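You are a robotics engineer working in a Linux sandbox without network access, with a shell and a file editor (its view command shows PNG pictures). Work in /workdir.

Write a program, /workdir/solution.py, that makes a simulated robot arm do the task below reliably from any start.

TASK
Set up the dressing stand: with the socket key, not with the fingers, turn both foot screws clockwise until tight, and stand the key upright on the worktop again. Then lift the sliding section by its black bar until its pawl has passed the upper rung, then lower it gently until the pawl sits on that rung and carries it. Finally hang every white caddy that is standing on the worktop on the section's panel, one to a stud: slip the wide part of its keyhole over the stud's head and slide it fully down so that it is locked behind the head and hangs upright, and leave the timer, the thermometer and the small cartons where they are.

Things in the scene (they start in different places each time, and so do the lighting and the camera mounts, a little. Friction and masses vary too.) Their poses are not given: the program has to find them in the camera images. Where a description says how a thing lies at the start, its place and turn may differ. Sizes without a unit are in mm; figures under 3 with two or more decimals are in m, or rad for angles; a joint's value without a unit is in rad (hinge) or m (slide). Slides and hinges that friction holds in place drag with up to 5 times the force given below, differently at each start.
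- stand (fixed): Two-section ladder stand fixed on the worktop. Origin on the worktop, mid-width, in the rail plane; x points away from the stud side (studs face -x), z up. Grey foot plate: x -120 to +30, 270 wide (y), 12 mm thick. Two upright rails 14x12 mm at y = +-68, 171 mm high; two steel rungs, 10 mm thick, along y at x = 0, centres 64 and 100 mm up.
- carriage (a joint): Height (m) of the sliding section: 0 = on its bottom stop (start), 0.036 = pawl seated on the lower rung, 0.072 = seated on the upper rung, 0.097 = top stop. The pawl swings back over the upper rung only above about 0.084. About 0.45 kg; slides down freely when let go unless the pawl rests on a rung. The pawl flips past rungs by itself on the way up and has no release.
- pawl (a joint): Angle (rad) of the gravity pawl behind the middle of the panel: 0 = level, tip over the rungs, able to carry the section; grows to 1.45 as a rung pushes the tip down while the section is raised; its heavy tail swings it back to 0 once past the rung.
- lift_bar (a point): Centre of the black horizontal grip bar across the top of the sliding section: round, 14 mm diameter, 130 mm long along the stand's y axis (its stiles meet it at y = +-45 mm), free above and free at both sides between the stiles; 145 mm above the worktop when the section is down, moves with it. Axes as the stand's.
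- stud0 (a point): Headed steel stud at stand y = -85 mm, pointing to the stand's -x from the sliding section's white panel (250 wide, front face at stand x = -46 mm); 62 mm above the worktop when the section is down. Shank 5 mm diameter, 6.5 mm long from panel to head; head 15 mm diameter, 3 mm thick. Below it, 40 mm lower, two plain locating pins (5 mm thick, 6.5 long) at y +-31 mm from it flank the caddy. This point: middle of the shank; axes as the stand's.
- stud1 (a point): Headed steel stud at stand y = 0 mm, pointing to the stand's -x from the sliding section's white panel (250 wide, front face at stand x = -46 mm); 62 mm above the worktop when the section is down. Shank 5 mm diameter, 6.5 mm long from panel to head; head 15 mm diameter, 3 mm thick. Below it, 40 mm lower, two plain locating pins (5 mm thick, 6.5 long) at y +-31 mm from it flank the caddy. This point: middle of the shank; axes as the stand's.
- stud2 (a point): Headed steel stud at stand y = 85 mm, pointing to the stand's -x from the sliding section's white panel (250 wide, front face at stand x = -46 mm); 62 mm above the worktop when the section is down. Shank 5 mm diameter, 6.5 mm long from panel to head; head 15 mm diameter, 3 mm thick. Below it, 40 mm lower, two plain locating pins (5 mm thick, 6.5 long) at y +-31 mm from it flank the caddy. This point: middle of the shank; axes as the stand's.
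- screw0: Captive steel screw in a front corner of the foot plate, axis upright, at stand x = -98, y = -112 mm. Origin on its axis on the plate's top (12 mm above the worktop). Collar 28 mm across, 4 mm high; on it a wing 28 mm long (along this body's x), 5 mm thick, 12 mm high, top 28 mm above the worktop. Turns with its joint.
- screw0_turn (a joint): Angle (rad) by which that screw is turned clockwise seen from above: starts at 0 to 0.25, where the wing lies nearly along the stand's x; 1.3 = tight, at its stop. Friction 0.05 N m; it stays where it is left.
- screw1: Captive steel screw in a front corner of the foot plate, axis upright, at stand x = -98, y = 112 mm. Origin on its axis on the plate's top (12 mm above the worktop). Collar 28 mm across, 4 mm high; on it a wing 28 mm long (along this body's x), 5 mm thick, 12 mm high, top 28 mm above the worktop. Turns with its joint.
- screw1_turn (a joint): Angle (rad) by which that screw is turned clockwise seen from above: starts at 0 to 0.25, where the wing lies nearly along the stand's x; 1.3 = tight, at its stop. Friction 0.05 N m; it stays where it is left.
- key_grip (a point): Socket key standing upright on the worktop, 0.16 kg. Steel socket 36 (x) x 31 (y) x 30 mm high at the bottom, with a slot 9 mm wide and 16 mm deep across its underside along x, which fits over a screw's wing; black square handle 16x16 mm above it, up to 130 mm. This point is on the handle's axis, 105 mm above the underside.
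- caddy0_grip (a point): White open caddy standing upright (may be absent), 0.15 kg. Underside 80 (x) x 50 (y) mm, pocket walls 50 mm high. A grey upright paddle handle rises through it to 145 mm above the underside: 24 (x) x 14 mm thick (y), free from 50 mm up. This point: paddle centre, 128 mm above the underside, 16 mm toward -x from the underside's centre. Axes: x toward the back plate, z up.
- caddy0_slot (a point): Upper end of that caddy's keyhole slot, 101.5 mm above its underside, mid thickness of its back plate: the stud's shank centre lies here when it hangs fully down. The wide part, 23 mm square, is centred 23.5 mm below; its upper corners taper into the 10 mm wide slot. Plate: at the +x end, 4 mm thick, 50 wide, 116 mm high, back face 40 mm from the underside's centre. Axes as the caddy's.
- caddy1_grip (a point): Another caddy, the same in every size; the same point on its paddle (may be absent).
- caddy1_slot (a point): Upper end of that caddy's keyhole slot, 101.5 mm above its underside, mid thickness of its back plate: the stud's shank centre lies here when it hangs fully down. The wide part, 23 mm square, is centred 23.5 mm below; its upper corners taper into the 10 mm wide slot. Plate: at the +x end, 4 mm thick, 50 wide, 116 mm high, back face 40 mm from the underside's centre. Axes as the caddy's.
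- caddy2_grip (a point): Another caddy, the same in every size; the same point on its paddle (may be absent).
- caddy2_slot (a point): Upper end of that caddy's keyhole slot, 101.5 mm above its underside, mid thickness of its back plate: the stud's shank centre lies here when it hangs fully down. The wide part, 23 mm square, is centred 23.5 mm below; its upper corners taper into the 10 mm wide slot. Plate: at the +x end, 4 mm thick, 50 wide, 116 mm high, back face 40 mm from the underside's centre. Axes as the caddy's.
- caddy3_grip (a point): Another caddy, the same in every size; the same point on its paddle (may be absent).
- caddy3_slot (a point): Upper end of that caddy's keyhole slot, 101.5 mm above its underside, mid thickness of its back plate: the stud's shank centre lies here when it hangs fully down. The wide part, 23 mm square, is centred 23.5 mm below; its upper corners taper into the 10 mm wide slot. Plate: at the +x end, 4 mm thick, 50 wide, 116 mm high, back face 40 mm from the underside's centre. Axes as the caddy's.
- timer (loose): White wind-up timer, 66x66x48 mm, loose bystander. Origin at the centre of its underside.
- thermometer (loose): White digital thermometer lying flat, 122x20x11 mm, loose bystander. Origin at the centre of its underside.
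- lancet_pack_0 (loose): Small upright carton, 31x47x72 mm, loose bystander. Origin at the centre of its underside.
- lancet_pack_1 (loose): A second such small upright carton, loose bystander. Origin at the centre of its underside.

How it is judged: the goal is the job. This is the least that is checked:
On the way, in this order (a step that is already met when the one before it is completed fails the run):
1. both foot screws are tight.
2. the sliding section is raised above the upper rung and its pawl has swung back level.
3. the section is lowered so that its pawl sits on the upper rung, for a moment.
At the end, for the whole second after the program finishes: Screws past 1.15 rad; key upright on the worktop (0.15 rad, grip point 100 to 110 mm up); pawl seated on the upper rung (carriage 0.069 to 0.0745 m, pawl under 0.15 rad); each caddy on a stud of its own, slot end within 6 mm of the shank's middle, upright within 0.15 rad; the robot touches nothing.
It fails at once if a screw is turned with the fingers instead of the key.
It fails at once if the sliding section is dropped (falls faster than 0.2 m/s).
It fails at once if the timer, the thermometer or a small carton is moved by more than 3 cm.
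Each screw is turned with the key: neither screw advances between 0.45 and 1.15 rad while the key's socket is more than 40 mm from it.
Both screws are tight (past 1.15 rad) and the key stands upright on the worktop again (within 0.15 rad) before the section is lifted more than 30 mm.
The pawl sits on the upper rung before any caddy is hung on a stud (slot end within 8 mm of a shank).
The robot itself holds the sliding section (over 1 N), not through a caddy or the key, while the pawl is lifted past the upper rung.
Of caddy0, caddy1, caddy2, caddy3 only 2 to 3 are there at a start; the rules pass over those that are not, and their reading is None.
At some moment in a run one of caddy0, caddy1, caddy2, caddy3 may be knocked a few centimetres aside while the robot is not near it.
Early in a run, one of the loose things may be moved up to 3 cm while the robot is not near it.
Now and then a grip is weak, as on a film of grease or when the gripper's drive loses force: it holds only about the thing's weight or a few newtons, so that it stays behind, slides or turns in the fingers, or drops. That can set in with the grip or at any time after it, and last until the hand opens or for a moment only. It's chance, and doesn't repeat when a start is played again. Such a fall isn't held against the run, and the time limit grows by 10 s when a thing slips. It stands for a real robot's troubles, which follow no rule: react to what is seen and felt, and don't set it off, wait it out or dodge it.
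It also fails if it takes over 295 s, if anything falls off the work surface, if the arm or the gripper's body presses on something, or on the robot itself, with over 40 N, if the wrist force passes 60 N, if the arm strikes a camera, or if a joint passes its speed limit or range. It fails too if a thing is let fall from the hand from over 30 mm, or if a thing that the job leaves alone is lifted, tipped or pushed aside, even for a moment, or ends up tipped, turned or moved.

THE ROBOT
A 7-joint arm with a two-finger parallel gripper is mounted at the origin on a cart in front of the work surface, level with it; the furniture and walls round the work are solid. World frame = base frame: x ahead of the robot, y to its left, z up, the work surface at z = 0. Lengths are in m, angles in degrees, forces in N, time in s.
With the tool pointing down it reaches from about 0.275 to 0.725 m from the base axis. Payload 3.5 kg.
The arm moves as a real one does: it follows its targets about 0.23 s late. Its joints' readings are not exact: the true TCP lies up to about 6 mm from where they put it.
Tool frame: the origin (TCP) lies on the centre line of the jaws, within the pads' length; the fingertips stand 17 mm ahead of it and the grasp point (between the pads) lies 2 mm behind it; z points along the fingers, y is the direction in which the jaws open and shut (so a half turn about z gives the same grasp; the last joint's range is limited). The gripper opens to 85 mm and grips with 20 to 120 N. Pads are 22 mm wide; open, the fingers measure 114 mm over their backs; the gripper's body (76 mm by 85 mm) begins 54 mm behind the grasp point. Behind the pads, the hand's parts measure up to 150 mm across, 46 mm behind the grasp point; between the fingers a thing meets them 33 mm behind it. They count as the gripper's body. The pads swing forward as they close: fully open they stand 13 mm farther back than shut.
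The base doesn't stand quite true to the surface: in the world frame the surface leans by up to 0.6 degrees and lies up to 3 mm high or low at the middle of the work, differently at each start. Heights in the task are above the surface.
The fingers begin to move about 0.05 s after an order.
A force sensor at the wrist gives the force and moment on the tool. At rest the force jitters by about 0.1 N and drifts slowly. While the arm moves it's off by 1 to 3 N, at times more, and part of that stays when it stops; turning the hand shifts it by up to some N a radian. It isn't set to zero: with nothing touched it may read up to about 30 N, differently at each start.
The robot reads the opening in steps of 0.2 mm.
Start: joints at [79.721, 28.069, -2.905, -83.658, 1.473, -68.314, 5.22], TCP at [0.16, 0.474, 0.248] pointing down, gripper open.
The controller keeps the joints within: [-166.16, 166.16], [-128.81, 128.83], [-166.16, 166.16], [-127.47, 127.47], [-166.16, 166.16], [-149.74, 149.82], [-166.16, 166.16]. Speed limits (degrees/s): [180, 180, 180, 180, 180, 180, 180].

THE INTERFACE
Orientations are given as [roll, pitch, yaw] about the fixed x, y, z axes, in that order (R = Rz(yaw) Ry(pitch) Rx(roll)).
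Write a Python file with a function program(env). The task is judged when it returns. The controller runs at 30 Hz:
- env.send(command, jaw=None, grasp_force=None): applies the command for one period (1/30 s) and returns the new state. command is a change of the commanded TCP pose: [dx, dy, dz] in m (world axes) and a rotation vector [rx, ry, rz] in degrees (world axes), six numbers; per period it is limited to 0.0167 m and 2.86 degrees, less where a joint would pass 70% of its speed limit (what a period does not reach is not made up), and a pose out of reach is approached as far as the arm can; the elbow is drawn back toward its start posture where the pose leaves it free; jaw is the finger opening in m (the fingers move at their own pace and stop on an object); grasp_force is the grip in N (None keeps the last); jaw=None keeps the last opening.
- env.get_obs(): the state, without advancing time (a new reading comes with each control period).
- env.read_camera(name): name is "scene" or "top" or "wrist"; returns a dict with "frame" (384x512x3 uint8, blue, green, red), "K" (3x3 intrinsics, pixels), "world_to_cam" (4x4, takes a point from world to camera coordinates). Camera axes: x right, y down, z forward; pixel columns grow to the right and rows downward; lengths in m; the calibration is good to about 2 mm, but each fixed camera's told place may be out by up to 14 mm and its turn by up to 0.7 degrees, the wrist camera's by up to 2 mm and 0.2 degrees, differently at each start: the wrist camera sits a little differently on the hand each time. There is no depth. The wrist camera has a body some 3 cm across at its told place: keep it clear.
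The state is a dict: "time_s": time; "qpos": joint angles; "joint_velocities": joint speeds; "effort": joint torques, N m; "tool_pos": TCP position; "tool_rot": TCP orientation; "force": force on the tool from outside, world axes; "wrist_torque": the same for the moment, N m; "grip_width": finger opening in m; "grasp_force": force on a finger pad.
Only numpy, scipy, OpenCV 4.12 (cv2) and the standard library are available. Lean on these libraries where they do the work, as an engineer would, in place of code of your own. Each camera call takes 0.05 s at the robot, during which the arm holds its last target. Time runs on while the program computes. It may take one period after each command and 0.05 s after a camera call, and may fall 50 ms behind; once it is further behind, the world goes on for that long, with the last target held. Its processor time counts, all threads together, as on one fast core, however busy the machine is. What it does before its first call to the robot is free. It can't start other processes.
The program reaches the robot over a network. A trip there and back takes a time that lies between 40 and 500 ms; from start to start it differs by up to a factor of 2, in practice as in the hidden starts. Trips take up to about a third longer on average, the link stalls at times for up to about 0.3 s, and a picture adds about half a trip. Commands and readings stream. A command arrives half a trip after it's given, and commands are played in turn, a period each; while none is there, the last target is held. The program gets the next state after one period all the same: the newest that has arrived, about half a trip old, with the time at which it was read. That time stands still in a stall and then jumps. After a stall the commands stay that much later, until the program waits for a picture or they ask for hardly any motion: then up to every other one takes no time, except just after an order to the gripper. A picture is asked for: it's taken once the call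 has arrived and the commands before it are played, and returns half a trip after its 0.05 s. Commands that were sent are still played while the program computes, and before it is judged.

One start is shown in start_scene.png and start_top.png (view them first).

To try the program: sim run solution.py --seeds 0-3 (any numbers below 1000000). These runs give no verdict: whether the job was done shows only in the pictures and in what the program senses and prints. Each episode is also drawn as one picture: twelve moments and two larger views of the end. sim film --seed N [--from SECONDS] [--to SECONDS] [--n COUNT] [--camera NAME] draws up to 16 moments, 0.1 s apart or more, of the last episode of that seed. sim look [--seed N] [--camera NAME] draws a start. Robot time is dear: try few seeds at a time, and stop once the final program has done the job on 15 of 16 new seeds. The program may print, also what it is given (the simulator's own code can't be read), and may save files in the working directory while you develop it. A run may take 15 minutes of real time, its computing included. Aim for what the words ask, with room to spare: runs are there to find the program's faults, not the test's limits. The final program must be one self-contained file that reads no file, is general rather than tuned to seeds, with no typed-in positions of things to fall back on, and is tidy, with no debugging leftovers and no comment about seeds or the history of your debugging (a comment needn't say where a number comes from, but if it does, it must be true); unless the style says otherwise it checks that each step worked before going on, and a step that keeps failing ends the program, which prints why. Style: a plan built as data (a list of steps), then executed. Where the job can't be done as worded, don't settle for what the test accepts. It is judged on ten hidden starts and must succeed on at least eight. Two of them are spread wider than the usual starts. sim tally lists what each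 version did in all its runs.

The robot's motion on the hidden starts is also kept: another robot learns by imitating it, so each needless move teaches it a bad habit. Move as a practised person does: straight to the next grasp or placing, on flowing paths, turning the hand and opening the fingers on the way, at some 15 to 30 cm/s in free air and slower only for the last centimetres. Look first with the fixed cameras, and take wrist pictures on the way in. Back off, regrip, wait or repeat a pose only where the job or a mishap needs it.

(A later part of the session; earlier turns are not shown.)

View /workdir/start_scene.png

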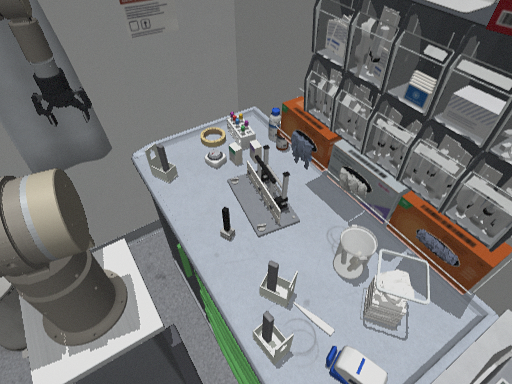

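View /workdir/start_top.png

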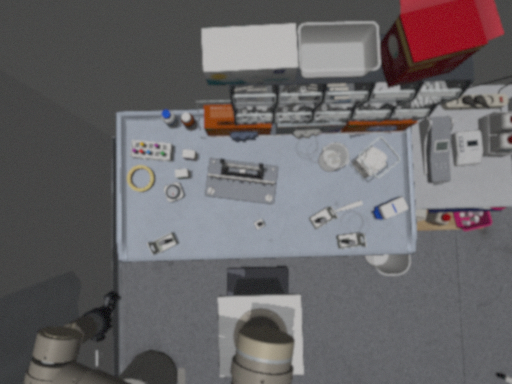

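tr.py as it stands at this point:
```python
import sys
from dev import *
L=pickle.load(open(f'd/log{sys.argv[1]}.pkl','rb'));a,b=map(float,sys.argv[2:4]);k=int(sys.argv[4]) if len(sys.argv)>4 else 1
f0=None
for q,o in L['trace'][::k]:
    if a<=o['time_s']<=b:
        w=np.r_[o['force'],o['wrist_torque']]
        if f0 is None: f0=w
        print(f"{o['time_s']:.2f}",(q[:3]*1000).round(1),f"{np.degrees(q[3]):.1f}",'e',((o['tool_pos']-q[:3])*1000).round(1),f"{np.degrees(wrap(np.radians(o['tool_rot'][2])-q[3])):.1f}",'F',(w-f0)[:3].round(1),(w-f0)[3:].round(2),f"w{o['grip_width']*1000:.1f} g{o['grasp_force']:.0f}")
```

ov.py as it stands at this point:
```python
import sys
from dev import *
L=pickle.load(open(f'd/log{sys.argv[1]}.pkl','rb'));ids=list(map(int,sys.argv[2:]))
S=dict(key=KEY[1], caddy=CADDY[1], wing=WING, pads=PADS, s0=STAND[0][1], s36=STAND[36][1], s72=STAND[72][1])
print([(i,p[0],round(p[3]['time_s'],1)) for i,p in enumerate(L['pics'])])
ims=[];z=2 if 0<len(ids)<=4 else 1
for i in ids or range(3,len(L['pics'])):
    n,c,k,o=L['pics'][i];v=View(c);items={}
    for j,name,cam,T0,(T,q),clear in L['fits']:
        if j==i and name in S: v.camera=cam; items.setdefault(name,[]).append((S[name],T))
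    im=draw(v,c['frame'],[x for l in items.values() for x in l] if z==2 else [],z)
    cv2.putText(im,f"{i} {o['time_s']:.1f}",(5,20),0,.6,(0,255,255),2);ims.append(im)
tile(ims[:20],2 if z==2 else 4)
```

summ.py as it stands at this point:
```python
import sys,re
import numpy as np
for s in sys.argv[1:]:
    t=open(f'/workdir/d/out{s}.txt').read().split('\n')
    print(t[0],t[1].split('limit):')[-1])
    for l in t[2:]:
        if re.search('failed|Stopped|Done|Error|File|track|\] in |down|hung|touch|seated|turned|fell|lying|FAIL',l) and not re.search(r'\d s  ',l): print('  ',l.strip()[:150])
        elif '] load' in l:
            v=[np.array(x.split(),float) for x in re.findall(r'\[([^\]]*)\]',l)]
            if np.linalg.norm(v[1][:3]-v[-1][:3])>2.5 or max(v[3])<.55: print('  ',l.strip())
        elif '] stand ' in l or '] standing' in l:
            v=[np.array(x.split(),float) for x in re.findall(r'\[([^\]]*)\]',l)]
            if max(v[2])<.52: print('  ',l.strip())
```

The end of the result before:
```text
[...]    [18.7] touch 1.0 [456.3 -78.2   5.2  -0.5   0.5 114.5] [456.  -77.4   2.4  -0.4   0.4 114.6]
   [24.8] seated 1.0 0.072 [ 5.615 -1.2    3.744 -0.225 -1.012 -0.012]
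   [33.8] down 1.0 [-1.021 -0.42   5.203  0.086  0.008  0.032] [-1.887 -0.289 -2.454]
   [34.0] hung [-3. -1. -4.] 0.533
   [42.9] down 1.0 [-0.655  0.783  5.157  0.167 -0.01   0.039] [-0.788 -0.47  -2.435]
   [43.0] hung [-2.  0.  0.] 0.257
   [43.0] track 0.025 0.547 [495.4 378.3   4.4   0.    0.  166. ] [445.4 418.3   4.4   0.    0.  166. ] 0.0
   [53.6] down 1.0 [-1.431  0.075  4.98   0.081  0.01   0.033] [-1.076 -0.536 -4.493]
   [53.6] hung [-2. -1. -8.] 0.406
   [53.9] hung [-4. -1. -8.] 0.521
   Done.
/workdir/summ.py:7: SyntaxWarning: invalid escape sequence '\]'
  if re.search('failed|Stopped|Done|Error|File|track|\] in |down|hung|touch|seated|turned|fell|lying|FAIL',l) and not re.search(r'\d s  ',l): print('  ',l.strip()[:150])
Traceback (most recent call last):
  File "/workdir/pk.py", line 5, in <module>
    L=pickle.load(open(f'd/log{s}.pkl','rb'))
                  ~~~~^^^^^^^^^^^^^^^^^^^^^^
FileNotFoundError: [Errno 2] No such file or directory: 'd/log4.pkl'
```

```bash
cd /workdir; sed -i "s/re.search('failed/re.search(r'failed/" summ.py; cat d/out4.txt; head -45 d/out5.txt; head -30 d/out6.txt; python3 tr.py 5 6.5 16 4; sim film --seed 4 --from 3 --to 4.5 --n 8 --camera wrist
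```

```text
seed 4: stopped at 4.53 s: the force at the wrist passed 60 N (4.53 s, 0.38 s of it while the program computed)
  peaks (forces smoothed over 0.04 s; joint_speed as a share of its limit): {'wrist_N': 62.1, 'joint_speed': 0.23}
  printed:
        [0.0] mount [ 0.707 -0.232 -1.475] 0.962
        [0.0] survey [650.   4.   0.   0.   0.   6.] [484. -45.   0.   0.   0. 120.] [ 357.6 -239.4    0.     0.     0.  -106. ] [451.4 343.1   0.    0.    0.  -54. ] [ 402.2  439.8    0.     0.     0.  -172. ]
       0.8 s  take the key
        [3.4] stand [669.3  -4.8   4.1   0.2  -0.4   6.3] [0.768 0.805 0.711]
        [3.4] standing [501.5 -50.5   5.5  -0.1   0.  117.8] [0.604 0.378] guess [503.3 -53.8   4.1   0.    0.  120. ]
seed 5: ran (56.37 s, 1.29 s of it while the program computed)
  peaks (forces smoothed over 0.04 s; joint_speed as a share of its limit): {'wrist_N': 30.01, 'joint_speed': 0.53}
  printed:
        [0.0] mount [ 1.54  -0.603 -1.085] 0.972
        [0.0] survey [674. -51.   0.   0.   0.  -6.] [504.  27.   0.   0.   0.  15.] [432.  311.9   0.    0.    0.  120. ] [ 348.8 -378.2    0.     0.     0.    80. ]
       0.9 s  take the key
        [3.3] stand [683.8 -52.6   5.2  -0.2  -0.2  -6.6] [0.704 0.678 0.741]
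        [3.3] standing [513.1  25.7   7.   -0.1   0.   81.3] [0.371 0.567] guess [513.8  25.4   5.2   0.    0.   15. ]
        [5.0] closed 0.016 32.275
        [5.5] load [   1.    -0.  -103.4    0.1   -0.1 -180. ] [0.619] [0.838] was [   0.    0. -103.    0.    0.  180.]
       5.7 s  tighten the left screw
        [5.5] carry 0.0 0.6
        [6.5] load [   1.    -0.1 -103.7    0.1    0.  -179.9] [0.58] [0.804] was [   1.    -0.  -103.4    0.1   -0.1 -180. ]
        [6.5] stand [683.2 -52.7   1.3  -0.2  -0.3  -6.5] [0.834 0.835]
        [6.5] wing left -0.04 0.429 0.167 [-0.1  0.2  0.  -0.  -0.   0.6] 0.739
              failed: the socket did not go over the wing
       8.5 s  tighten the left screw
        [8.5] carry 0.0 0.313
        [9.0] load [   0.9   -0.2 -104.     0.1    0.1 -179.9] [0.573] [0.804] was [   1.    -0.1 -103.7    0.1    0.  -179.9]
        [9.0] stand [683.  -53.9   1.6  -0.2  -0.4  -6.5] [0.793 0.809]
        [9.0] wing left 0.0 0.355 0.17 [ 0.1  0.2 -0.  -0.   0.   0.3] 0.768
              failed: the socket did not go over the wing
      10.9 s  tighten the left screw
        [10.9] carry 0.0 0.313
        [11.5] load [   0.9   -0.2 -104.3    0.1    0.2 -179.9] [0.579] [0.811] was [   0.9   -0.2 -104.     0.1    0.1 -179.9]
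        [11.5] stand [682.9 -54.    1.6  -0.2  -0.3  -6.5] [0.838 0.838]
        [11.5] wing left -0.04 0.386 0.176 [ 0.1  0.3 -0.  -0.  -0.  -0. ] 0.752
        [15.3] turned 1.0 1.488 -0.949 [-9.11  -3.205 30.494  0.187  2.782 -0.743] 0.015
        [16.0] load [   0.9   -0.5 -104.5    0.2    0.2 -179.9] [0.544] [0.727] was [   0.9   -0.2 -104.3    0.1    0.2 -179.9]
      16.2 s  tighten the right screw
        [16.0] carry 1.0 1.25
        [17.8] load [   0.8   -0.2 -104.6    0.2    0.2 -179.9] [0.573] [0.788] was [   0.9   -0.5 -104.5    0.2    0.2 -179.9]
        [17.8] stand [683.8 -54.5   1.7  -0.1  -0.5  -6.6] [0.811 0.817]
        [17.8] wing right 0.2 0.415 0.199 [ -0.1  -0.1   0.    0.   -0.  -11.8] 0.731
        [21.4] turned 1.0 1.486 -0.777 [-3.022 -3.561  1.979 -0.58   0.981 -0.621] 0.015
        [22.1] load [   0.9   -0.6 -104.7    0.2    0.3 -179.8] [0.567] [0.729] was [   0.8   -0.2 -104.6    0.2    0.2 -179.9]
      22.3 s  stand the key on the worktop
        [22.1] spot [495.  -32.7   0.1  -0.5   0.2  93.3] [-0.19  0.    0.  ]
        [22.1] carry 0.0 0.904
        [23.8] touch 1.0 [495.1 -34.5   3.9  -0.5   0.3  93.2] [495.  -32.7   0.1  -0.5   0.2  93.3]
      24.0 s  seat the section on the upper rung
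        [25.6] section 0.036 0.201 0.182
        [25.6] stand [681.9 -54.9   1.1   0.3   0.   -6.6] [0.607 0.581]
        [25.6] wing right 1.32 0.505 0.26 [ -0.3  -0.1   0.1   0.   -0.  -74.6] 0.74
        [25.6] wing left 1.24 0.378 0.083 [ -0.    0.1   0.1   0.   -0.  -74.4] 0.797
seed 6: ran (38.36 s, 0.93 s of it while the program computed)
  peaks (forces smoothed over 0.04 s; joint_speed as a share of its limit): {'wrist_N': 31.24, 'joint_speed': 0.42}
  printed:
        [0.0] mount [ 0.233 -0.786  1.719] 0.93
        [0.0] survey [673.  -3.   0.   0.   0.   6.] [496. -23.   0.   0.   0. 135.] [ 503.7  197.7    0.     0.     0.  -140. ] [ 492. -310.    0.    0.    0.  180.]
       0.8 s  take the key
        [3.3] stand [675.7  -9.4   3.9  -0.1  -0.9   6. ] [0.765 0.768 0.725]
        [3.3] standing [498.1 -26.5   5.1  -0.   -0.  138.5] [0.579 0.304] guess [498.7 -29.4   3.9   0.    0.  135. ]
        [4.9] closed 0.016 32.67
        [5.3] load [   1.     0.2 -102.9   -0.3    0.    90. ] [0.648 0.631] [0.683 0.808] was [   0.    0. -103.    0.    0.   90.]
       5.4 s  tighten the right screw
        [5.3] carry 0.0 0.904
        [6.5] load [   0.1    0.2 -103.    -0.2   -0.    90. ] [0.627] [0.787] was [   1.     0.2 -102.9   -0.3    0.    90. ]
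        [6.5] stand [673.5  -9.1   4.4   0.   -1.    6. ] [0.755 0.755]
        [6.5] wing right 0.04 0.572 0.301 [-0.5 -0.5  0.1  0.  -0.  -2.1] 0.726
        [10.8] turned 0.0 1.579 -0.65 [ 3.441 -5.86   0.231 -0.885 -0.074 -0.7  ] 0.017
        [11.5] load [   2.3   -0.4 -103.5    0.4   -0.    90. ] [0.537 0.561] [0.703 0.792] was [   0.1    0.2 -103.    -0.2   -0.    90. ]
              failed: the screw's stop was not felt
      11.7 s  tighten the right screw
        [11.5] carry 0.0 0.358
        [12.2] load [   2.    -0.3 -103.7    0.5   -0.    90. ] [0.527 0.554] [0.719 0.819] was [   2.3   -0.4 -103.5    0.4   -0.    90. ]
        [12.2] stand [673.8  -9.6   7.4   0.   -0.6   6. ] [0.82 0.82]
        [12.2] wing right 1.28 0.608 0.251 [ -0.5  -0.1   0.1  -0.   -0.  -74.4] 0.871
        [14.7] turned 1.0 1.499 0.028 [ 3.201  0.029 -1.247  0.182 -0.76   0.241] 0.015
        [15.4] load [  -0.    -0.7 -112.     0.2    0.1   89.9] [0.544 0.575] [0.733 0.833] was [   2.    -0.3 -103.7    0.5   -0.    90. ]
        [17.8] touch 0.0 [ 587.2 -131.3   21.7    0.    -0.   105. ] [ 587.8 -131.2   25.3    0.     0.   105.1]
              failed: the key slipped in the fingers
      18.0 s  tighten the right screw
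        [18.6] standing [ 588.2 -130.9   21.3    0.     0.1  107.2] [0.594 0.274] guess [ 587.8 -131.2   25.3    0.     0.   105.1]
        [20.1] closed 0.016 33.638
6.79 [576.6  75.8 147.8] -13.7 e [-1.4 -0.1  0.5] 0.0 F [0. 0. 0.] [0. 0. 0.] w15.6 g32
6.92 [586.9  72.9 141.7] -9.8 e [-11.2   2.6   6.6] -4.0 F [-0.   0.1  0.2] [ 0.02  0.01 -0.01] w15.6 g32
7.06 [596.7  70.2 135.7] -6.0 e [-19.4   5.2  12.3] -7.2 F [-1.   0.5  0.9] [0.03 0.11 0.01] w15.6 g32
7.19 [596.8  70.2 134.8] -5.9 e [-10.9   3.1   8.4] -4.1 F [-0.3  0.7  0.8] [ 0.04 -0.01  0.06] w15.6 g32
7.33 [596.9  70.2 133.4] -5.9 e [-4.1  0.7  4.2] -1.7 F [0.1 0.4 0.3] [ 0.03 -0.04  0.11] w15.6 g32
7.46 [596.9  70.1 131.9] -5.9 e [-2.1 -0.3  3.9] -0.6 F [-0.1  0.3  0.3] [ 0.03 -0.    0.13] w15.6 g32
7.59 [596.9  70.1 130.4] -5.9 e [-0.5  0.1  4.4] -0.2 F [-0.1  0.4  0.2] [ 0.04 -0.    0.12] w15.6 g32
7.72 [596.9  70.1 127.7] -5.9 e [0.4 0.3 5.9] -0.1 F [-0.2  0.4  0.2] [ 0.05 -0.    0.13] w15.6 g32
7.86 [596.9  70.1 123.9] -5.9 e [-0.3  0.   7.4] -0.0 F [-0.3  0.5  0.2] [ 0.04 -0.    0.13] w15.6 g32
7.99 [596.9  70.1 123.2] -5.9 e [-0.2 -0.   5.4] -0.0 F [0.1 0.6 0.4] [0.06 0.   0.14] w15.6 g32
8.12 [596.9  70.1 123.2] -5.9 e [-0.3 -0.2  2.3] -0.0 F [-0.8  0.8 12. ] [0.32 0.36 0.13] w15.6 g34
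8.26 [596.9  70.1 129.9] -5.9 e [ 0.2 -0.3 -4.4] -0.0 F [-3.   2.  17.8] [0.54 0.91 0.14] w15.6 g35
8.38 [596.8  70.2 143.5] -5.9 e [  0.5  -0.4 -18.1] -0.0 F [-3.9  1.7 19.6] [0.52 1.24 0.15] w15.6 g35
8.53 [595.5  70.3 144.3] -5.9 e [ -1.1  -0.5 -16.7] -0.1 F [-0.7  0.6 -1.2] [0.06 0.04 0.12] w15.6 g32
8.66 [580.1  71.9 144.4] -5.9 e [15.8 -2.2 -5.8] -0.1 F [0.2 0.7 1. ] [ 0.07 -0.04  0.13] w15.6 g32
8.79 [574.9  72.5 144.1] -5.9 e [19.7 -2.5 -0.5] -0.1 F [1.3 0.6 0.9] [ 0.06 -0.1   0.13] w15.6 g32
8.93 [574.9  72.5 144.1] -5.9 e [ 7.8 -1.1 -0.2] -0.0 F [-0.6  1.1  0.5] [0.08 0.09 0.12] w15.6 g32
9.28 [576.1  72.3 143.7] -5.9 e [-1.1 -0.4  0.7] -0.1 F [0.  0.4 0.5] [ 0.05 -0.    0.12] w15.6 g32
9.41 [590.8  69.9 138.3] -6.2 e [-16.2   2.    6. ] 0.1 F [-0.1  0.6  0.5] [ 0.06 -0.    0.11] w15.6 g32
9.54 [596.8  69.  136.1] -6.2 e [-20.    3.7   8.3] 0.2 F [-1.1  0.8  0.5] [0.1  0.09 0.11] w15.6 g32
9.68 [596.8  69.  134.8] -6.2 e [-8.8  2.2  5.7] 0.1 F [0.7 0.6 0.7] [ 0.05 -0.06  0.12] w15.6 g32
9.81 [596.8  69.  133.4] -6.2 e [-3.4  0.3  2.8] -0.1 F [-0.   0.6  0.3] [ 0.06 -0.03  0.12] w15.6 g32
9.94 [596.8  69.  131.9] -6.2 e [-1.7 -0.1  3.4] -0.1 F [-0.1  0.5  0.2] [ 0.03 -0.02  0.12] w15.6 g32
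10.07 [596.8  69.  130.4] -6.2 e [-1.4 -0.1  3.9] -0.1 F [-0.4  0.3  0.3] [0.04 0.01 0.12] w15.6 g32
10.21 [596.9  68.9 127. ] -6.2 e [-0.   0.1  6.2] -0.1 F [-0.1  0.5  0.4] [0.05 0.01 0.12] w15.6 g32
10.34 [596.9  68.9 123.8] -6.2 e [0.5 0.1 7.8] -0.1 F [-0.1  0.6  0.8] [0.05 0.   0.12] w15.6 g32
10.47 [596.9  68.9 123.6] -6.2 e [-0.2 -0.   4.3] -0.1 F [-0.1  0.8  0.4] [ 0.07 -0.    0.12] w15.6 g32
10.61 [596.9  68.9 123.6] -6.2 e [-0.2 -0.2  2. ] -0.1 F [-1.1  1.   4.9] [0.17 0.24 0.12] w15.6 g33
10.74 [596.9  68.9 130. ] -6.2 e [ 0.1 -0.3 -4.5] -0.1 F [-2.1  1.1 13.4] [0.34 0.68 0.14] w15.6 g34
10.88 [596.8  69.  143.8] -6.2 e [  0.3  -0.3 -18.4] -0.1 F [-2.6  1.2 14.9] [0.41 0.86 0.14] w15.6 g34
11.01 [595.5  69.1 144.7] -6.2 e [ -1.6  -0.4 -17.3] -0.1 F [-0.7  1.2 -1.3] [0.22 0.02 0.13] w15.6 g32
11.14 [580.1  70.8 144.9] -6.2 e [16.2 -2.2 -5.7] -0.1 F [0.7 0.9 1.1] [ 0.04 -0.06  0.12] w15.6 g32
11.28 [574.9  71.4 144.5] -6.2 e [19.9 -2.8 -0.5] -0.1 F [1.3 0.7 0.4] [ 0.03 -0.14  0.13] w15.6 g32
11.41 [574.9  71.4 144.5] -6.2 e [ 7.8 -1.2 -0.1] -0.0 F [-0.8  0.9  0.3] [0.07 0.07 0.11] w15.6 g32
11.78 [576.1  71.3 144.1] -6.3 e [-1.2 -0.1  0.5] -0.0 F [-0.4  0.4  0.3] [0.05 0.01 0.12] w15.6 g32
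11.92 [590.9  69.6 138.7] -6.5 e [-16.2   1.6   6. ] 0.2 F [-0.4  0.3  0.4] [0.05 0.   0.14] w15.6 g32
12.05 [597.   68.9 136.4] -6.6 e [-20.3   2.5   8.5] 0.2 F [-1.1  1.2  0.8] [0.1  0.09 0.13] w15.6 g32
12.18 [597.   68.9 135.2] -6.6 e [-8.9  1.5  5.8] 0.1 F [0.7 0.1 0.9] [ 0.05 -0.06  0.12] w15.6 g32
12.32 [597.   68.9 133.7] -6.6 e [-3.5  0.3  2.8] -0.0 F [-0.4  0.6  0.1] [ 0.03 -0.    0.13] w15.6 g32
12.45 [597.   68.9 132.3] -6.6 e [-1.7 -0.2  3.4] -0.1 F [0.  0.3 0.2] [ 0.05 -0.02  0.11] w15.6 g32
12.58 [597.   68.9 130.7] -6.6 e [-1.5 -0.2  3.9] -0.1 F [-0.5  0.4  0.5] [0.05 0.04 0.13] w15.6 g32
12.71 [597.   68.9 127.3] -6.6 e [-0.5  0.   6.1] -0.1 F [-0.4  0.5  0.3] [ 0.05 -0.01  0.12] w15.6 g32
12.85 [597.1  68.9 124.1] -6.6 e [0.6 0.1 7.9] -0.1 F [0.  0.6 0.8] [ 0.07 -0.02  0.11] w15.6 g32
12.98 [597.1  68.8 124. ] -6.6 e [0.  0.  4.5] -0.1 F [-0.5  0.5  0.4] [0.05 0.   0.12] w15.6 g32
13.12 [597.1  68.8 124. ] -6.6 e [-0.4 -0.2  1.6] -0.1 F [-0.9  0.4  8.7] [0.2  0.14 0.13] w15.6 g34
13.25 [597.1  68.9 124. ] -7.6 e [ 0.1 -0.2  1.6] 0.9 F [-1.3  0.7  7.8] [0.24 0.29 0.11] w15.3 g62
13.38 [597.1  68.9 124. ] -12.8 e [ 0.2 -0.3  1.6] 6.0 F [-1.8  0.6 10.9] [0.24 0.52 0.17] w15.3 g62
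13.52 [597.2  68.9 124. ] -21.3 e [ 0.2 -0.6  1.5] 13.0 F [-1.7  1.9 17.4] [0.72 0.54 0.12] w15.3 g63
13.65 [597.2  69.  124. ] -29.9 e [ 0.2 -0.3  1.5] 17.1 F [-2.2  3.  17.8] [1.06 0.71 0.12] w15.3 g63
13.78 [597.2  69.1 124. ] -38.6 e [ 0.5 -0.   1.5] 18.7 F [-2.1  2.9 19.5] [ 1.1   0.78 -0.02] w15.3 g63
13.92 [597.3  69.1 124. ] -47.3 e [ 0.4 -0.2  1.5] 19.2 F [-2.4  2.4 20.2] [ 0.99  0.9  -0.13] w15.3 g64
14.05 [597.3  69.2 124. ] -55.9 e [ 0.3 -0.4  1.5] 19.4 F [-2.7  1.4 20.2] [ 0.86  1.02 -0.28] w15.3 g64
14.18 [597.4  69.2 124. ] -64.6 e [ 0.1 -0.6  1.5] 19.4 F [-3.6  1.7 21.7] [ 0.78  1.17 -0.42] w15.3 g64
14.32 [597.4  69.3 124. ] -73.3 e [-0.  -0.8  1.5] 19.4 F [-3.7  0.2 22.2] [ 0.68  1.4  -0.55] w15.3 g64
14.45 [597.5  69.4 124. ] -81.3 e [-0.2 -0.9  1.5] 18.8 F [-4.6 -0.1 23. ] [ 0.62  1.57 -0.67] w15.3 g64
14.58 [597.5  69.4 124. ] -86.1 e [-0.4 -1.   1.5] 15.0 F [-5.3 -0.8 23.9] [ 0.57  1.8  -0.78] w15.3 g64
14.72 [597.5  69.4 124. ] -88.4 e [-0.5 -1.   1.5] 9.7 F [-6.3 -0.6 25.1] [ 0.59  2.04 -0.86] w15.3 g64
14.85 [597.6  69.4 124. ] -90.2 e [-0.6 -1.   1.5] 6.3 F [-7.2 -1.1 25.7] [ 0.61  2.19 -0.91] w15.3 g64
14.98 [597.6  69.4 124. ] -92.1 e [-0.7 -1.   1.5] 4.9 F [-7.4 -0.8 25.7] [ 0.63  2.29 -0.95] w15.3 g64
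15.12 [597.6  69.4 124. ] -94.0 e [-0.7 -0.8  1.5] 4.4 F [-8.3 -1.7 26.7] [ 0.4   2.45 -0.96] w15.3 g65
15.25 [597.6  69.4 124. ] -95.8 e [-0.5 -0.7  1.5] 4.4 F [-10.3  -2.4  31.1] [ 0.26  2.9  -0.67] w15.3 g65
15.38 [597.6  69.4 124. ] -94.9 e [-0.6 -0.8  1.5] 1.7 F [-8.5 -2.7 29.2] [ 0.16  2.5  -0.22] w15.3 g66
15.52 [597.5  69.4 124. ] -88.2 e [-0.6 -0.8  1.5] -6.2 F [-9.1 -3.  29.7] [0.12 2.57 0.08] w15.3 g69
15.65 [597.5  69.4 124.1] -86.9 e [-0.5 -0.8  1.3] -6.4 F [-8.8 -2.7 31. ] [ 0.27  2.63 -0.41] w15.3 g66
15.78 [597.5  69.4 136.5] -86.9 e [ -0.4  -0.7 -11. ] -3.1 F [-7.6 -2.2 28.9] [ 0.28  2.3  -1.03] w15.3 g65
15.92 [597.4  69.5 149.7] -86.9 e [ -0.3  -0.5 -24. ] -1.2 F [-4.2 -3.  10.6] [-0.08  1.19 -1.04] w15.3 g62
picture: /workdir/pics/part_0_4.png
```

View /workdir/pics/part_0_4.png

```bash
cd /workdir; python3 ov.py 5 | cut -c1-500; python3 ov.py 5 3 7 9 11 > /dev/null; python3 tr.py 6 6.6 11.6 4; sed -n 46,56p d/out5.txt; sed -n 30,70p d/out6.txt
```

View /workdir/m.png

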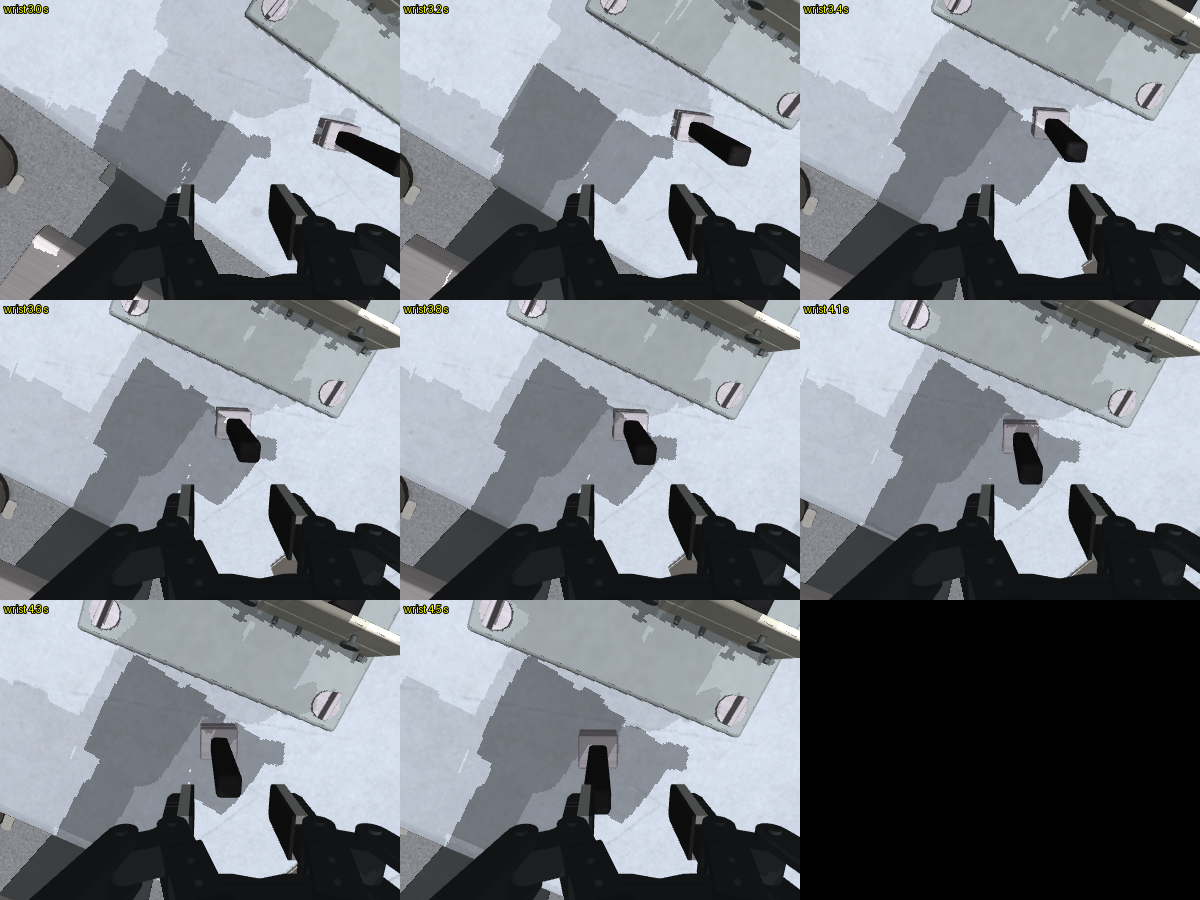

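```text
[(0, 'wrist', 0.1), (1, 'scene', 0.3), (2, 'top', 0.5), (3, 'wrist', 3.5), (4, 'wrist', 5.7), (5, 'wrist', 6.7), (6, 'wrist', 9.2), (7, 'wrist', 11.6), (8, 'wrist', 16.2), (9, 'wrist', 17.9), (10, 'wrist', 22.3), (11, 'wrist', 25.8), (12, 'wrist', 27.9), (13, 'wrist', 30.9), (14, 'top', 32.6), (15, 'wrist', 36.1), (16, 'wrist', 38.1), (17, 'wrist', 40.7), (18, 'wrist', 43.6), (19, 'top', 43.7), (20, 'wrist', 46.3), (21, 'wrist', 48.3), (22, 'wrist', 50.5), (23, 'wrist', 53.4), (24, 'scene', 54.4
6.88 [ 586.8 -146.2  142.8] 90.4 e [-0.1 -6.8  3.2] -1.8 F [0. 0. 0.] [0. 0. 0.] w15.6 g26
7.02 [ 585.7 -131.7  137.5] 93.7 e [  1.  -21.2   8.3] -4.7 F [-0.5 -0.1  0.2] [ 0.02  0.03 -0.01] w15.6 g26
7.15 [ 585.7 -130.9  136.7] 93.9 e [  0.8 -15.3   5.2] -3.2 F [ 0.2 -1.   0.2] [-0.04 -0.04  0.03] w15.6 g26
7.28 [ 585.7 -130.9  135.2] 93.9 e [-0.7 -3.7  2.5] -1.0 F [-0.2  0.5 -0. ] [0.12 0.01 0.06] w15.6 g26
7.41 [ 585.7 -130.9  133.8] 93.9 e [ 0.3 -0.8  3.5] -0.3 F [ 0.1 -0.1  0.5] [ 0.03 -0.02  0.06] w15.6 g26
7.55 [ 585.7 -130.9  132.3] 93.9 e [ 0.3 -0.4  4.6] -0.1 F [-0.2 -0.4  0. ] [ 0.01 -0.    0.06] w15.6 g26
7.68 [ 585.8 -130.9  130.1] 93.9 e [ 0.2 -0.5  5.5] -0.1 F [ 0.  -0.   0.2] [ 0.01 -0.    0.08] w15.6 g26
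7.82 [ 585.8 -130.9  126.2] 93.9 e [-0.3 -0.3  7. ] -0.1 F [-0.2 -0.1  0.1] [ 0.03 -0.01  0.08] w15.6 g26
7.95 [ 585.9 -130.9  124.7] 93.9 e [-0.3 -0.2  5.7] -0.1 F [-0.3 -0.2  0.5] [ 0.02 -0.01  0.07] w15.6 g26
8.08 [ 585.9 -130.9  124.7] 93.9 e [-0.6 -0.1  2.2] -0.1 F [-0.4 -0.3 -0.1] [ 0.02 -0.    0.07] w15.6 g26
8.22 [ 585.9 -130.9  124.7] 93.7 e [-0.7 -0.1  0.7] 0.1 F [-0.4 -0.2  0.3] [0.02 0.   0.07] w15.6 g26
8.35 [ 585.9 -130.9  124.7] 90.9 e [-1.  -0.1  0.2] 2.9 F [-0.3 -0.2  0.3] [ 0.02 -0.01  0.07] w15.6 g26
8.48 [ 585.9 -130.9  124.7] 83.6 e [-1.5  0.  -0.1] 9.5 F [-0.3 -0.2  1.2] [-0.    0.04  0.05] w15.6 g26
8.62 [ 585.9 -130.9  124.7] 74.9 e [-0.6 -0.  -0. ] 14.8 F [ 0.  -0.1  0.3] [ 0.   -0.01  0.03] w15.6 g26
8.74 [ 585.9 -130.9  124.7] 66.2 e [-0.5 -0.  -0. ] 17.6 F [0.4 0.1 1.4] [-0.01 -0.03  0.11] w15.6 g26
8.88 [ 585.9 -131.   124.7] 57.6 e [-0.3 -0.1 -0. ] 18.0 F [ 0.9 -0.4  1.6] [-0.08 -0.1  -0.03] w15.6 g27
9.02 [ 585.9 -131.   124.7] 48.9 e [-0.2 -0.  -0. ] 18.2 F [ 2.4 -0.3  2.2] [-0.15 -0.19 -0.14] w15.6 g26
9.15 [ 586.  -131.   124.7] 40.2 e [-0.  -0.1 -0. ] 18.3 F [ 2.4 -1.3  1.9] [-0.24 -0.28 -0.29] w15.6 g26
9.28 [ 586.  -131.   124.7] 31.6 e [ 0.1 -0.2  0. ] 18.3 F [ 3.4 -2.3  1. ] [-0.39 -0.36 -0.39] w15.6 g26
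9.42 [ 586.  -131.   124.7] 23.1 e [ 0.2 -0.4  0. ] 18.1 F [ 4.6 -3.2  0.9] [-0.55 -0.41 -0.52] w15.6 g26
9.55 [ 586.  -131.1  124.7] 17.4 e [ 0.2 -0.5  0. ] 15.2 F [ 4.2 -3.6  1.4] [-0.66 -0.41 -0.63] w15.6 g26
9.68 [ 586.  -131.1  124.7] 14.7 e [ 0.2 -0.6  0. ] 10.1 F [ 4.3 -4.4  1.6] [-0.7  -0.36 -0.72] w15.6 g26
9.82 [ 586.  -131.1  124.7] 12.8 e [ 0.2 -0.7  0. ] 6.4 F [ 4.2 -4.8  2. ] [-0.74 -0.31 -0.78] w15.6 g26
9.95 [ 586.  -131.1  124.7] 11.0 e [ 0.2 -0.6 -0. ] 4.8 F [ 4.1 -5.2  1.4] [-0.75 -0.28 -0.81] w15.6 g26
10.08 [ 586.  -131.1  124.7] 9.1 e [ 0.1 -0.6  0. ] 4.2 F [ 4.1 -5.   2.2] [-0.77 -0.24 -0.85] w15.6 g26
10.22 [ 586.  -131.1  124.7] 7.2 e [ 0.  -0.2 -0.1] 4.0 F [ 4.3 -6.2  3.6] [-0.97 -0.19 -0.79] w15.8 g27
10.35 [ 586.  -131.1  124.7] 5.7 e [ 0.3  0.  -0.3] 3.7 F [ 3.8 -6.2  2. ] [-0.98 -0.19 -0.71] w15.9 g26
10.48 [ 586.  -131.1  124.7] 5.5 e [-0.1  0.  -0.2] 2.0 F [ 4.4 -6.1  0.5] [-0.98 -0.24 -0.72] w16.3 g26
10.62 [ 586.  -131.1  124.7] 5.5 e [-0.5 -0.  -0.1] 0.7 F [ 4.4 -6.6  0. ] [-0.97 -0.22 -0.73] w16.4 g26
10.75 [ 586.  -131.1  124.7] 5.5 e [-0.9 -0.   0.1] 0.2 F [ 4.  -6.7 -0.1] [-0.96 -0.19 -0.74] w16.6 g26
10.88 [ 586.  -131.1  124.7] 5.6 e [-0.9 -0.1  0.2] -0.1 F [ 3.7 -6.2 -0. ] [-0.92 -0.1  -0.76] w16.6 g26
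11.02 [ 586.  -131.1  124.7] 9.7 e [-0.8 -0.1  0.3] -4.3 F [ 3.4 -6.1  0.1] [-0.86 -0.07 -0.76] w16.6 g26
11.15 [ 586.  -131.1  124.9] 10.5 e [-0.6 -0.1  0.1] -4.0 F [ 4.  -5.5  0.8] [-0.71 -0.06 -0.81] w16.6 g20
11.28 [ 585.8 -131.1  137.2] 10.5 e [ -0.3   0.  -12.1] -1.7 F [ 3.6 -5.9  0.8] [-0.84 -0.11 -0.79] w16.1 g21
11.42 [ 585.6 -131.1  150.5] 10.5 e [ -0.1  -0.1 -23.8] -0.7 F [ 4.1 -5.6 -1.3] [-0.87 -0.16 -0.75] w15.8 g26
        [26.7] closed 0.007 0.0
              failed: the fingers missed the bar
      26.9 s  seat the section on the upper rung
        [27.7] section 0.0 0.559 0.204
        [27.7] stand [681.8 -54.4   1.4   0.5  -0.4  -6.5] [0.891 0.892]
        [27.7] wing right 1.32 0.471 0.252 [ -0.2  -0.2   0.   -0.    0.  -74.9] 0.789
        [27.7] wing left 1.24 0.367 0.055 [ -0.3   0.1   0.1   0.   -0.  -71.6] 0.781
        [29.4] closed 0.013 36.515
        [30.7] section 0.089 0.354 0.085
        [30.7] bar top 0.0 0.089 [ 8.565 -4.631 -4.137 -0.919 -1.655 -0.013]
        [32.3] seated 1.0 0.072 [ 2.623 -3.153  3.411 -0.543 -0.471 -0.029]
        [20.1] closed 0.016 33.638
        [20.5] load [  -7.    -0.7 -128.2    9.8    0.    90.2] [0.466 0.583] [0.519 0.689] was [   0.    0. -103.    0.    0.   90.]
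        [21.6] touch 1.0 [ 588.6 -130.5   24.5    0.3   -0.   107.2] [ 588.2 -130.8   22.3    0.     0.   107.2]
              failed: the key slipped in the fingers
      21.7 s  tighten the right screw
        [22.3] standing [ 587.5 -130.    22.2   -0.     0.1  107.2] [0.618 0.347] guess [ 588.2 -130.8   22.3    0.     0.   107.2]
        [23.8] closed 0.016 33.695
        [24.2] load [   0.4    0.3 -103.    -0.3   -0.    90. ] [0.582 0.518] [0.632 0.819] was [   0.    0. -103.    0.    0.   90.]
        [24.2] carry 0.0 0.322
        [24.9] load [   0.5    0.3 -102.9   -0.5   -0.1   90. ] [0.599 0.561] [0.685 0.71 ] was [   0.4    0.3 -103.    -0.3   -0.    90. ]
        [24.9] stand [673.6  -9.9   5.7   0.1  -0.3   5.9] [0.86 0.86]
        [24.9] wing right 1.28 0.649 0.264 [ -0.5   0.    0.1  -0.   -0.  -74.7] 0.889
        [27.3] turned 1.0 1.482 0.0 [ 2.701  0.052 -0.807  0.111 -0.643  0.232] 0.015
        [28.1] load [   0.7    0.3 -102.8   -0.9   -0.1   89.9] [0.577 0.523] [0.667 0.862] was [   0.5    0.3 -102.9   -0.5   -0.1   90. ]
      28.2 s  tighten the left screw
        [28.1] carry 1.0 1.243
        [29.9] load [   0.6    0.3 -102.8   -0.8   -0.2   90. ] [0.622 0.642] [0.697 0.783] was [   0.7    0.3 -102.8   -0.9   -0.1   89.9]
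        [29.9] stand [673.8  -9.6   0.9   0.   -0.2   6. ] [0.645 0.636]
        [29.9] wing left 0.12 0.582 0.233 [-0.3  1.  -0.2 -0.  -0.  -7.2] 0.73
              failed: the socket did not go over the wing
      30.8 s  tighten the left screw
        [30.8] carry 0.0 0.313
        [31.3] load [  -1.4   -0.5 -110.7   -0.7   -0.1   90. ] [0.591 0.65 ] [0.606 0.756] was [   0.6    0.3 -102.8   -0.8   -0.2   90. ]
        [31.3] carry 0.0 0.2
        [31.8] load [  -0.5    0.2 -110.3   -0.3   -0.2   90. ] [0.564] [0.819] was [  -1.4   -0.5 -110.7   -0.7   -0.1   90. ]
        [31.8] stand [673.8  -9.8   0.7   0.   -0.2   6. ] [0.674 0.674]
        [31.8] wing left 0.12 0.505 0.221 [ 0.3  0.1 -0.  -0.   0.  -4. ] 0.385
              failed: the socket did not go over the wing
      33.3 s  tighten the left screw
        [33.3] carry 0.0 0.313
        [33.8] load [  -1.2    0.2 -109.4   -0.3   -0.3   90. ] [0.611] [0.737] was [  -0.5    0.2 -110.3   -0.3   -0.2   90. ]
        [33.8] stand [673.9  -9.8   0.7  -0.   -0.1   6. ] [0.7 0.7]
        [33.8] wing left 0.08 0.628 0.264 [-0.4  0.4 -0.1 -0.  -0.  -0.8] 0.384
              failed: the socket did not go over the wing
      35.2 s  tighten the left screw
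        [35.2] carry 0.0 0.313
        [35.7] load [  -1.     0.2 -108.7   -0.3   -0.4   90. ] [0.632] [0.739] was [  -1.2    0.2 -109.4   -0.3   -0.3   90. ]
        [35.7] stand [673.8  -9.8   0.9  -0.   -0.1   6. ] [0.683 0.683]
        [35.7] wing left 0.08 0.517 0.249 [-0.3  0.5 -0.1 -0.  -0.  -1.4] 0.483
              failed: the socket did not go over the wing
    Stopped: could not tighten the left screw in 4 tries.
```

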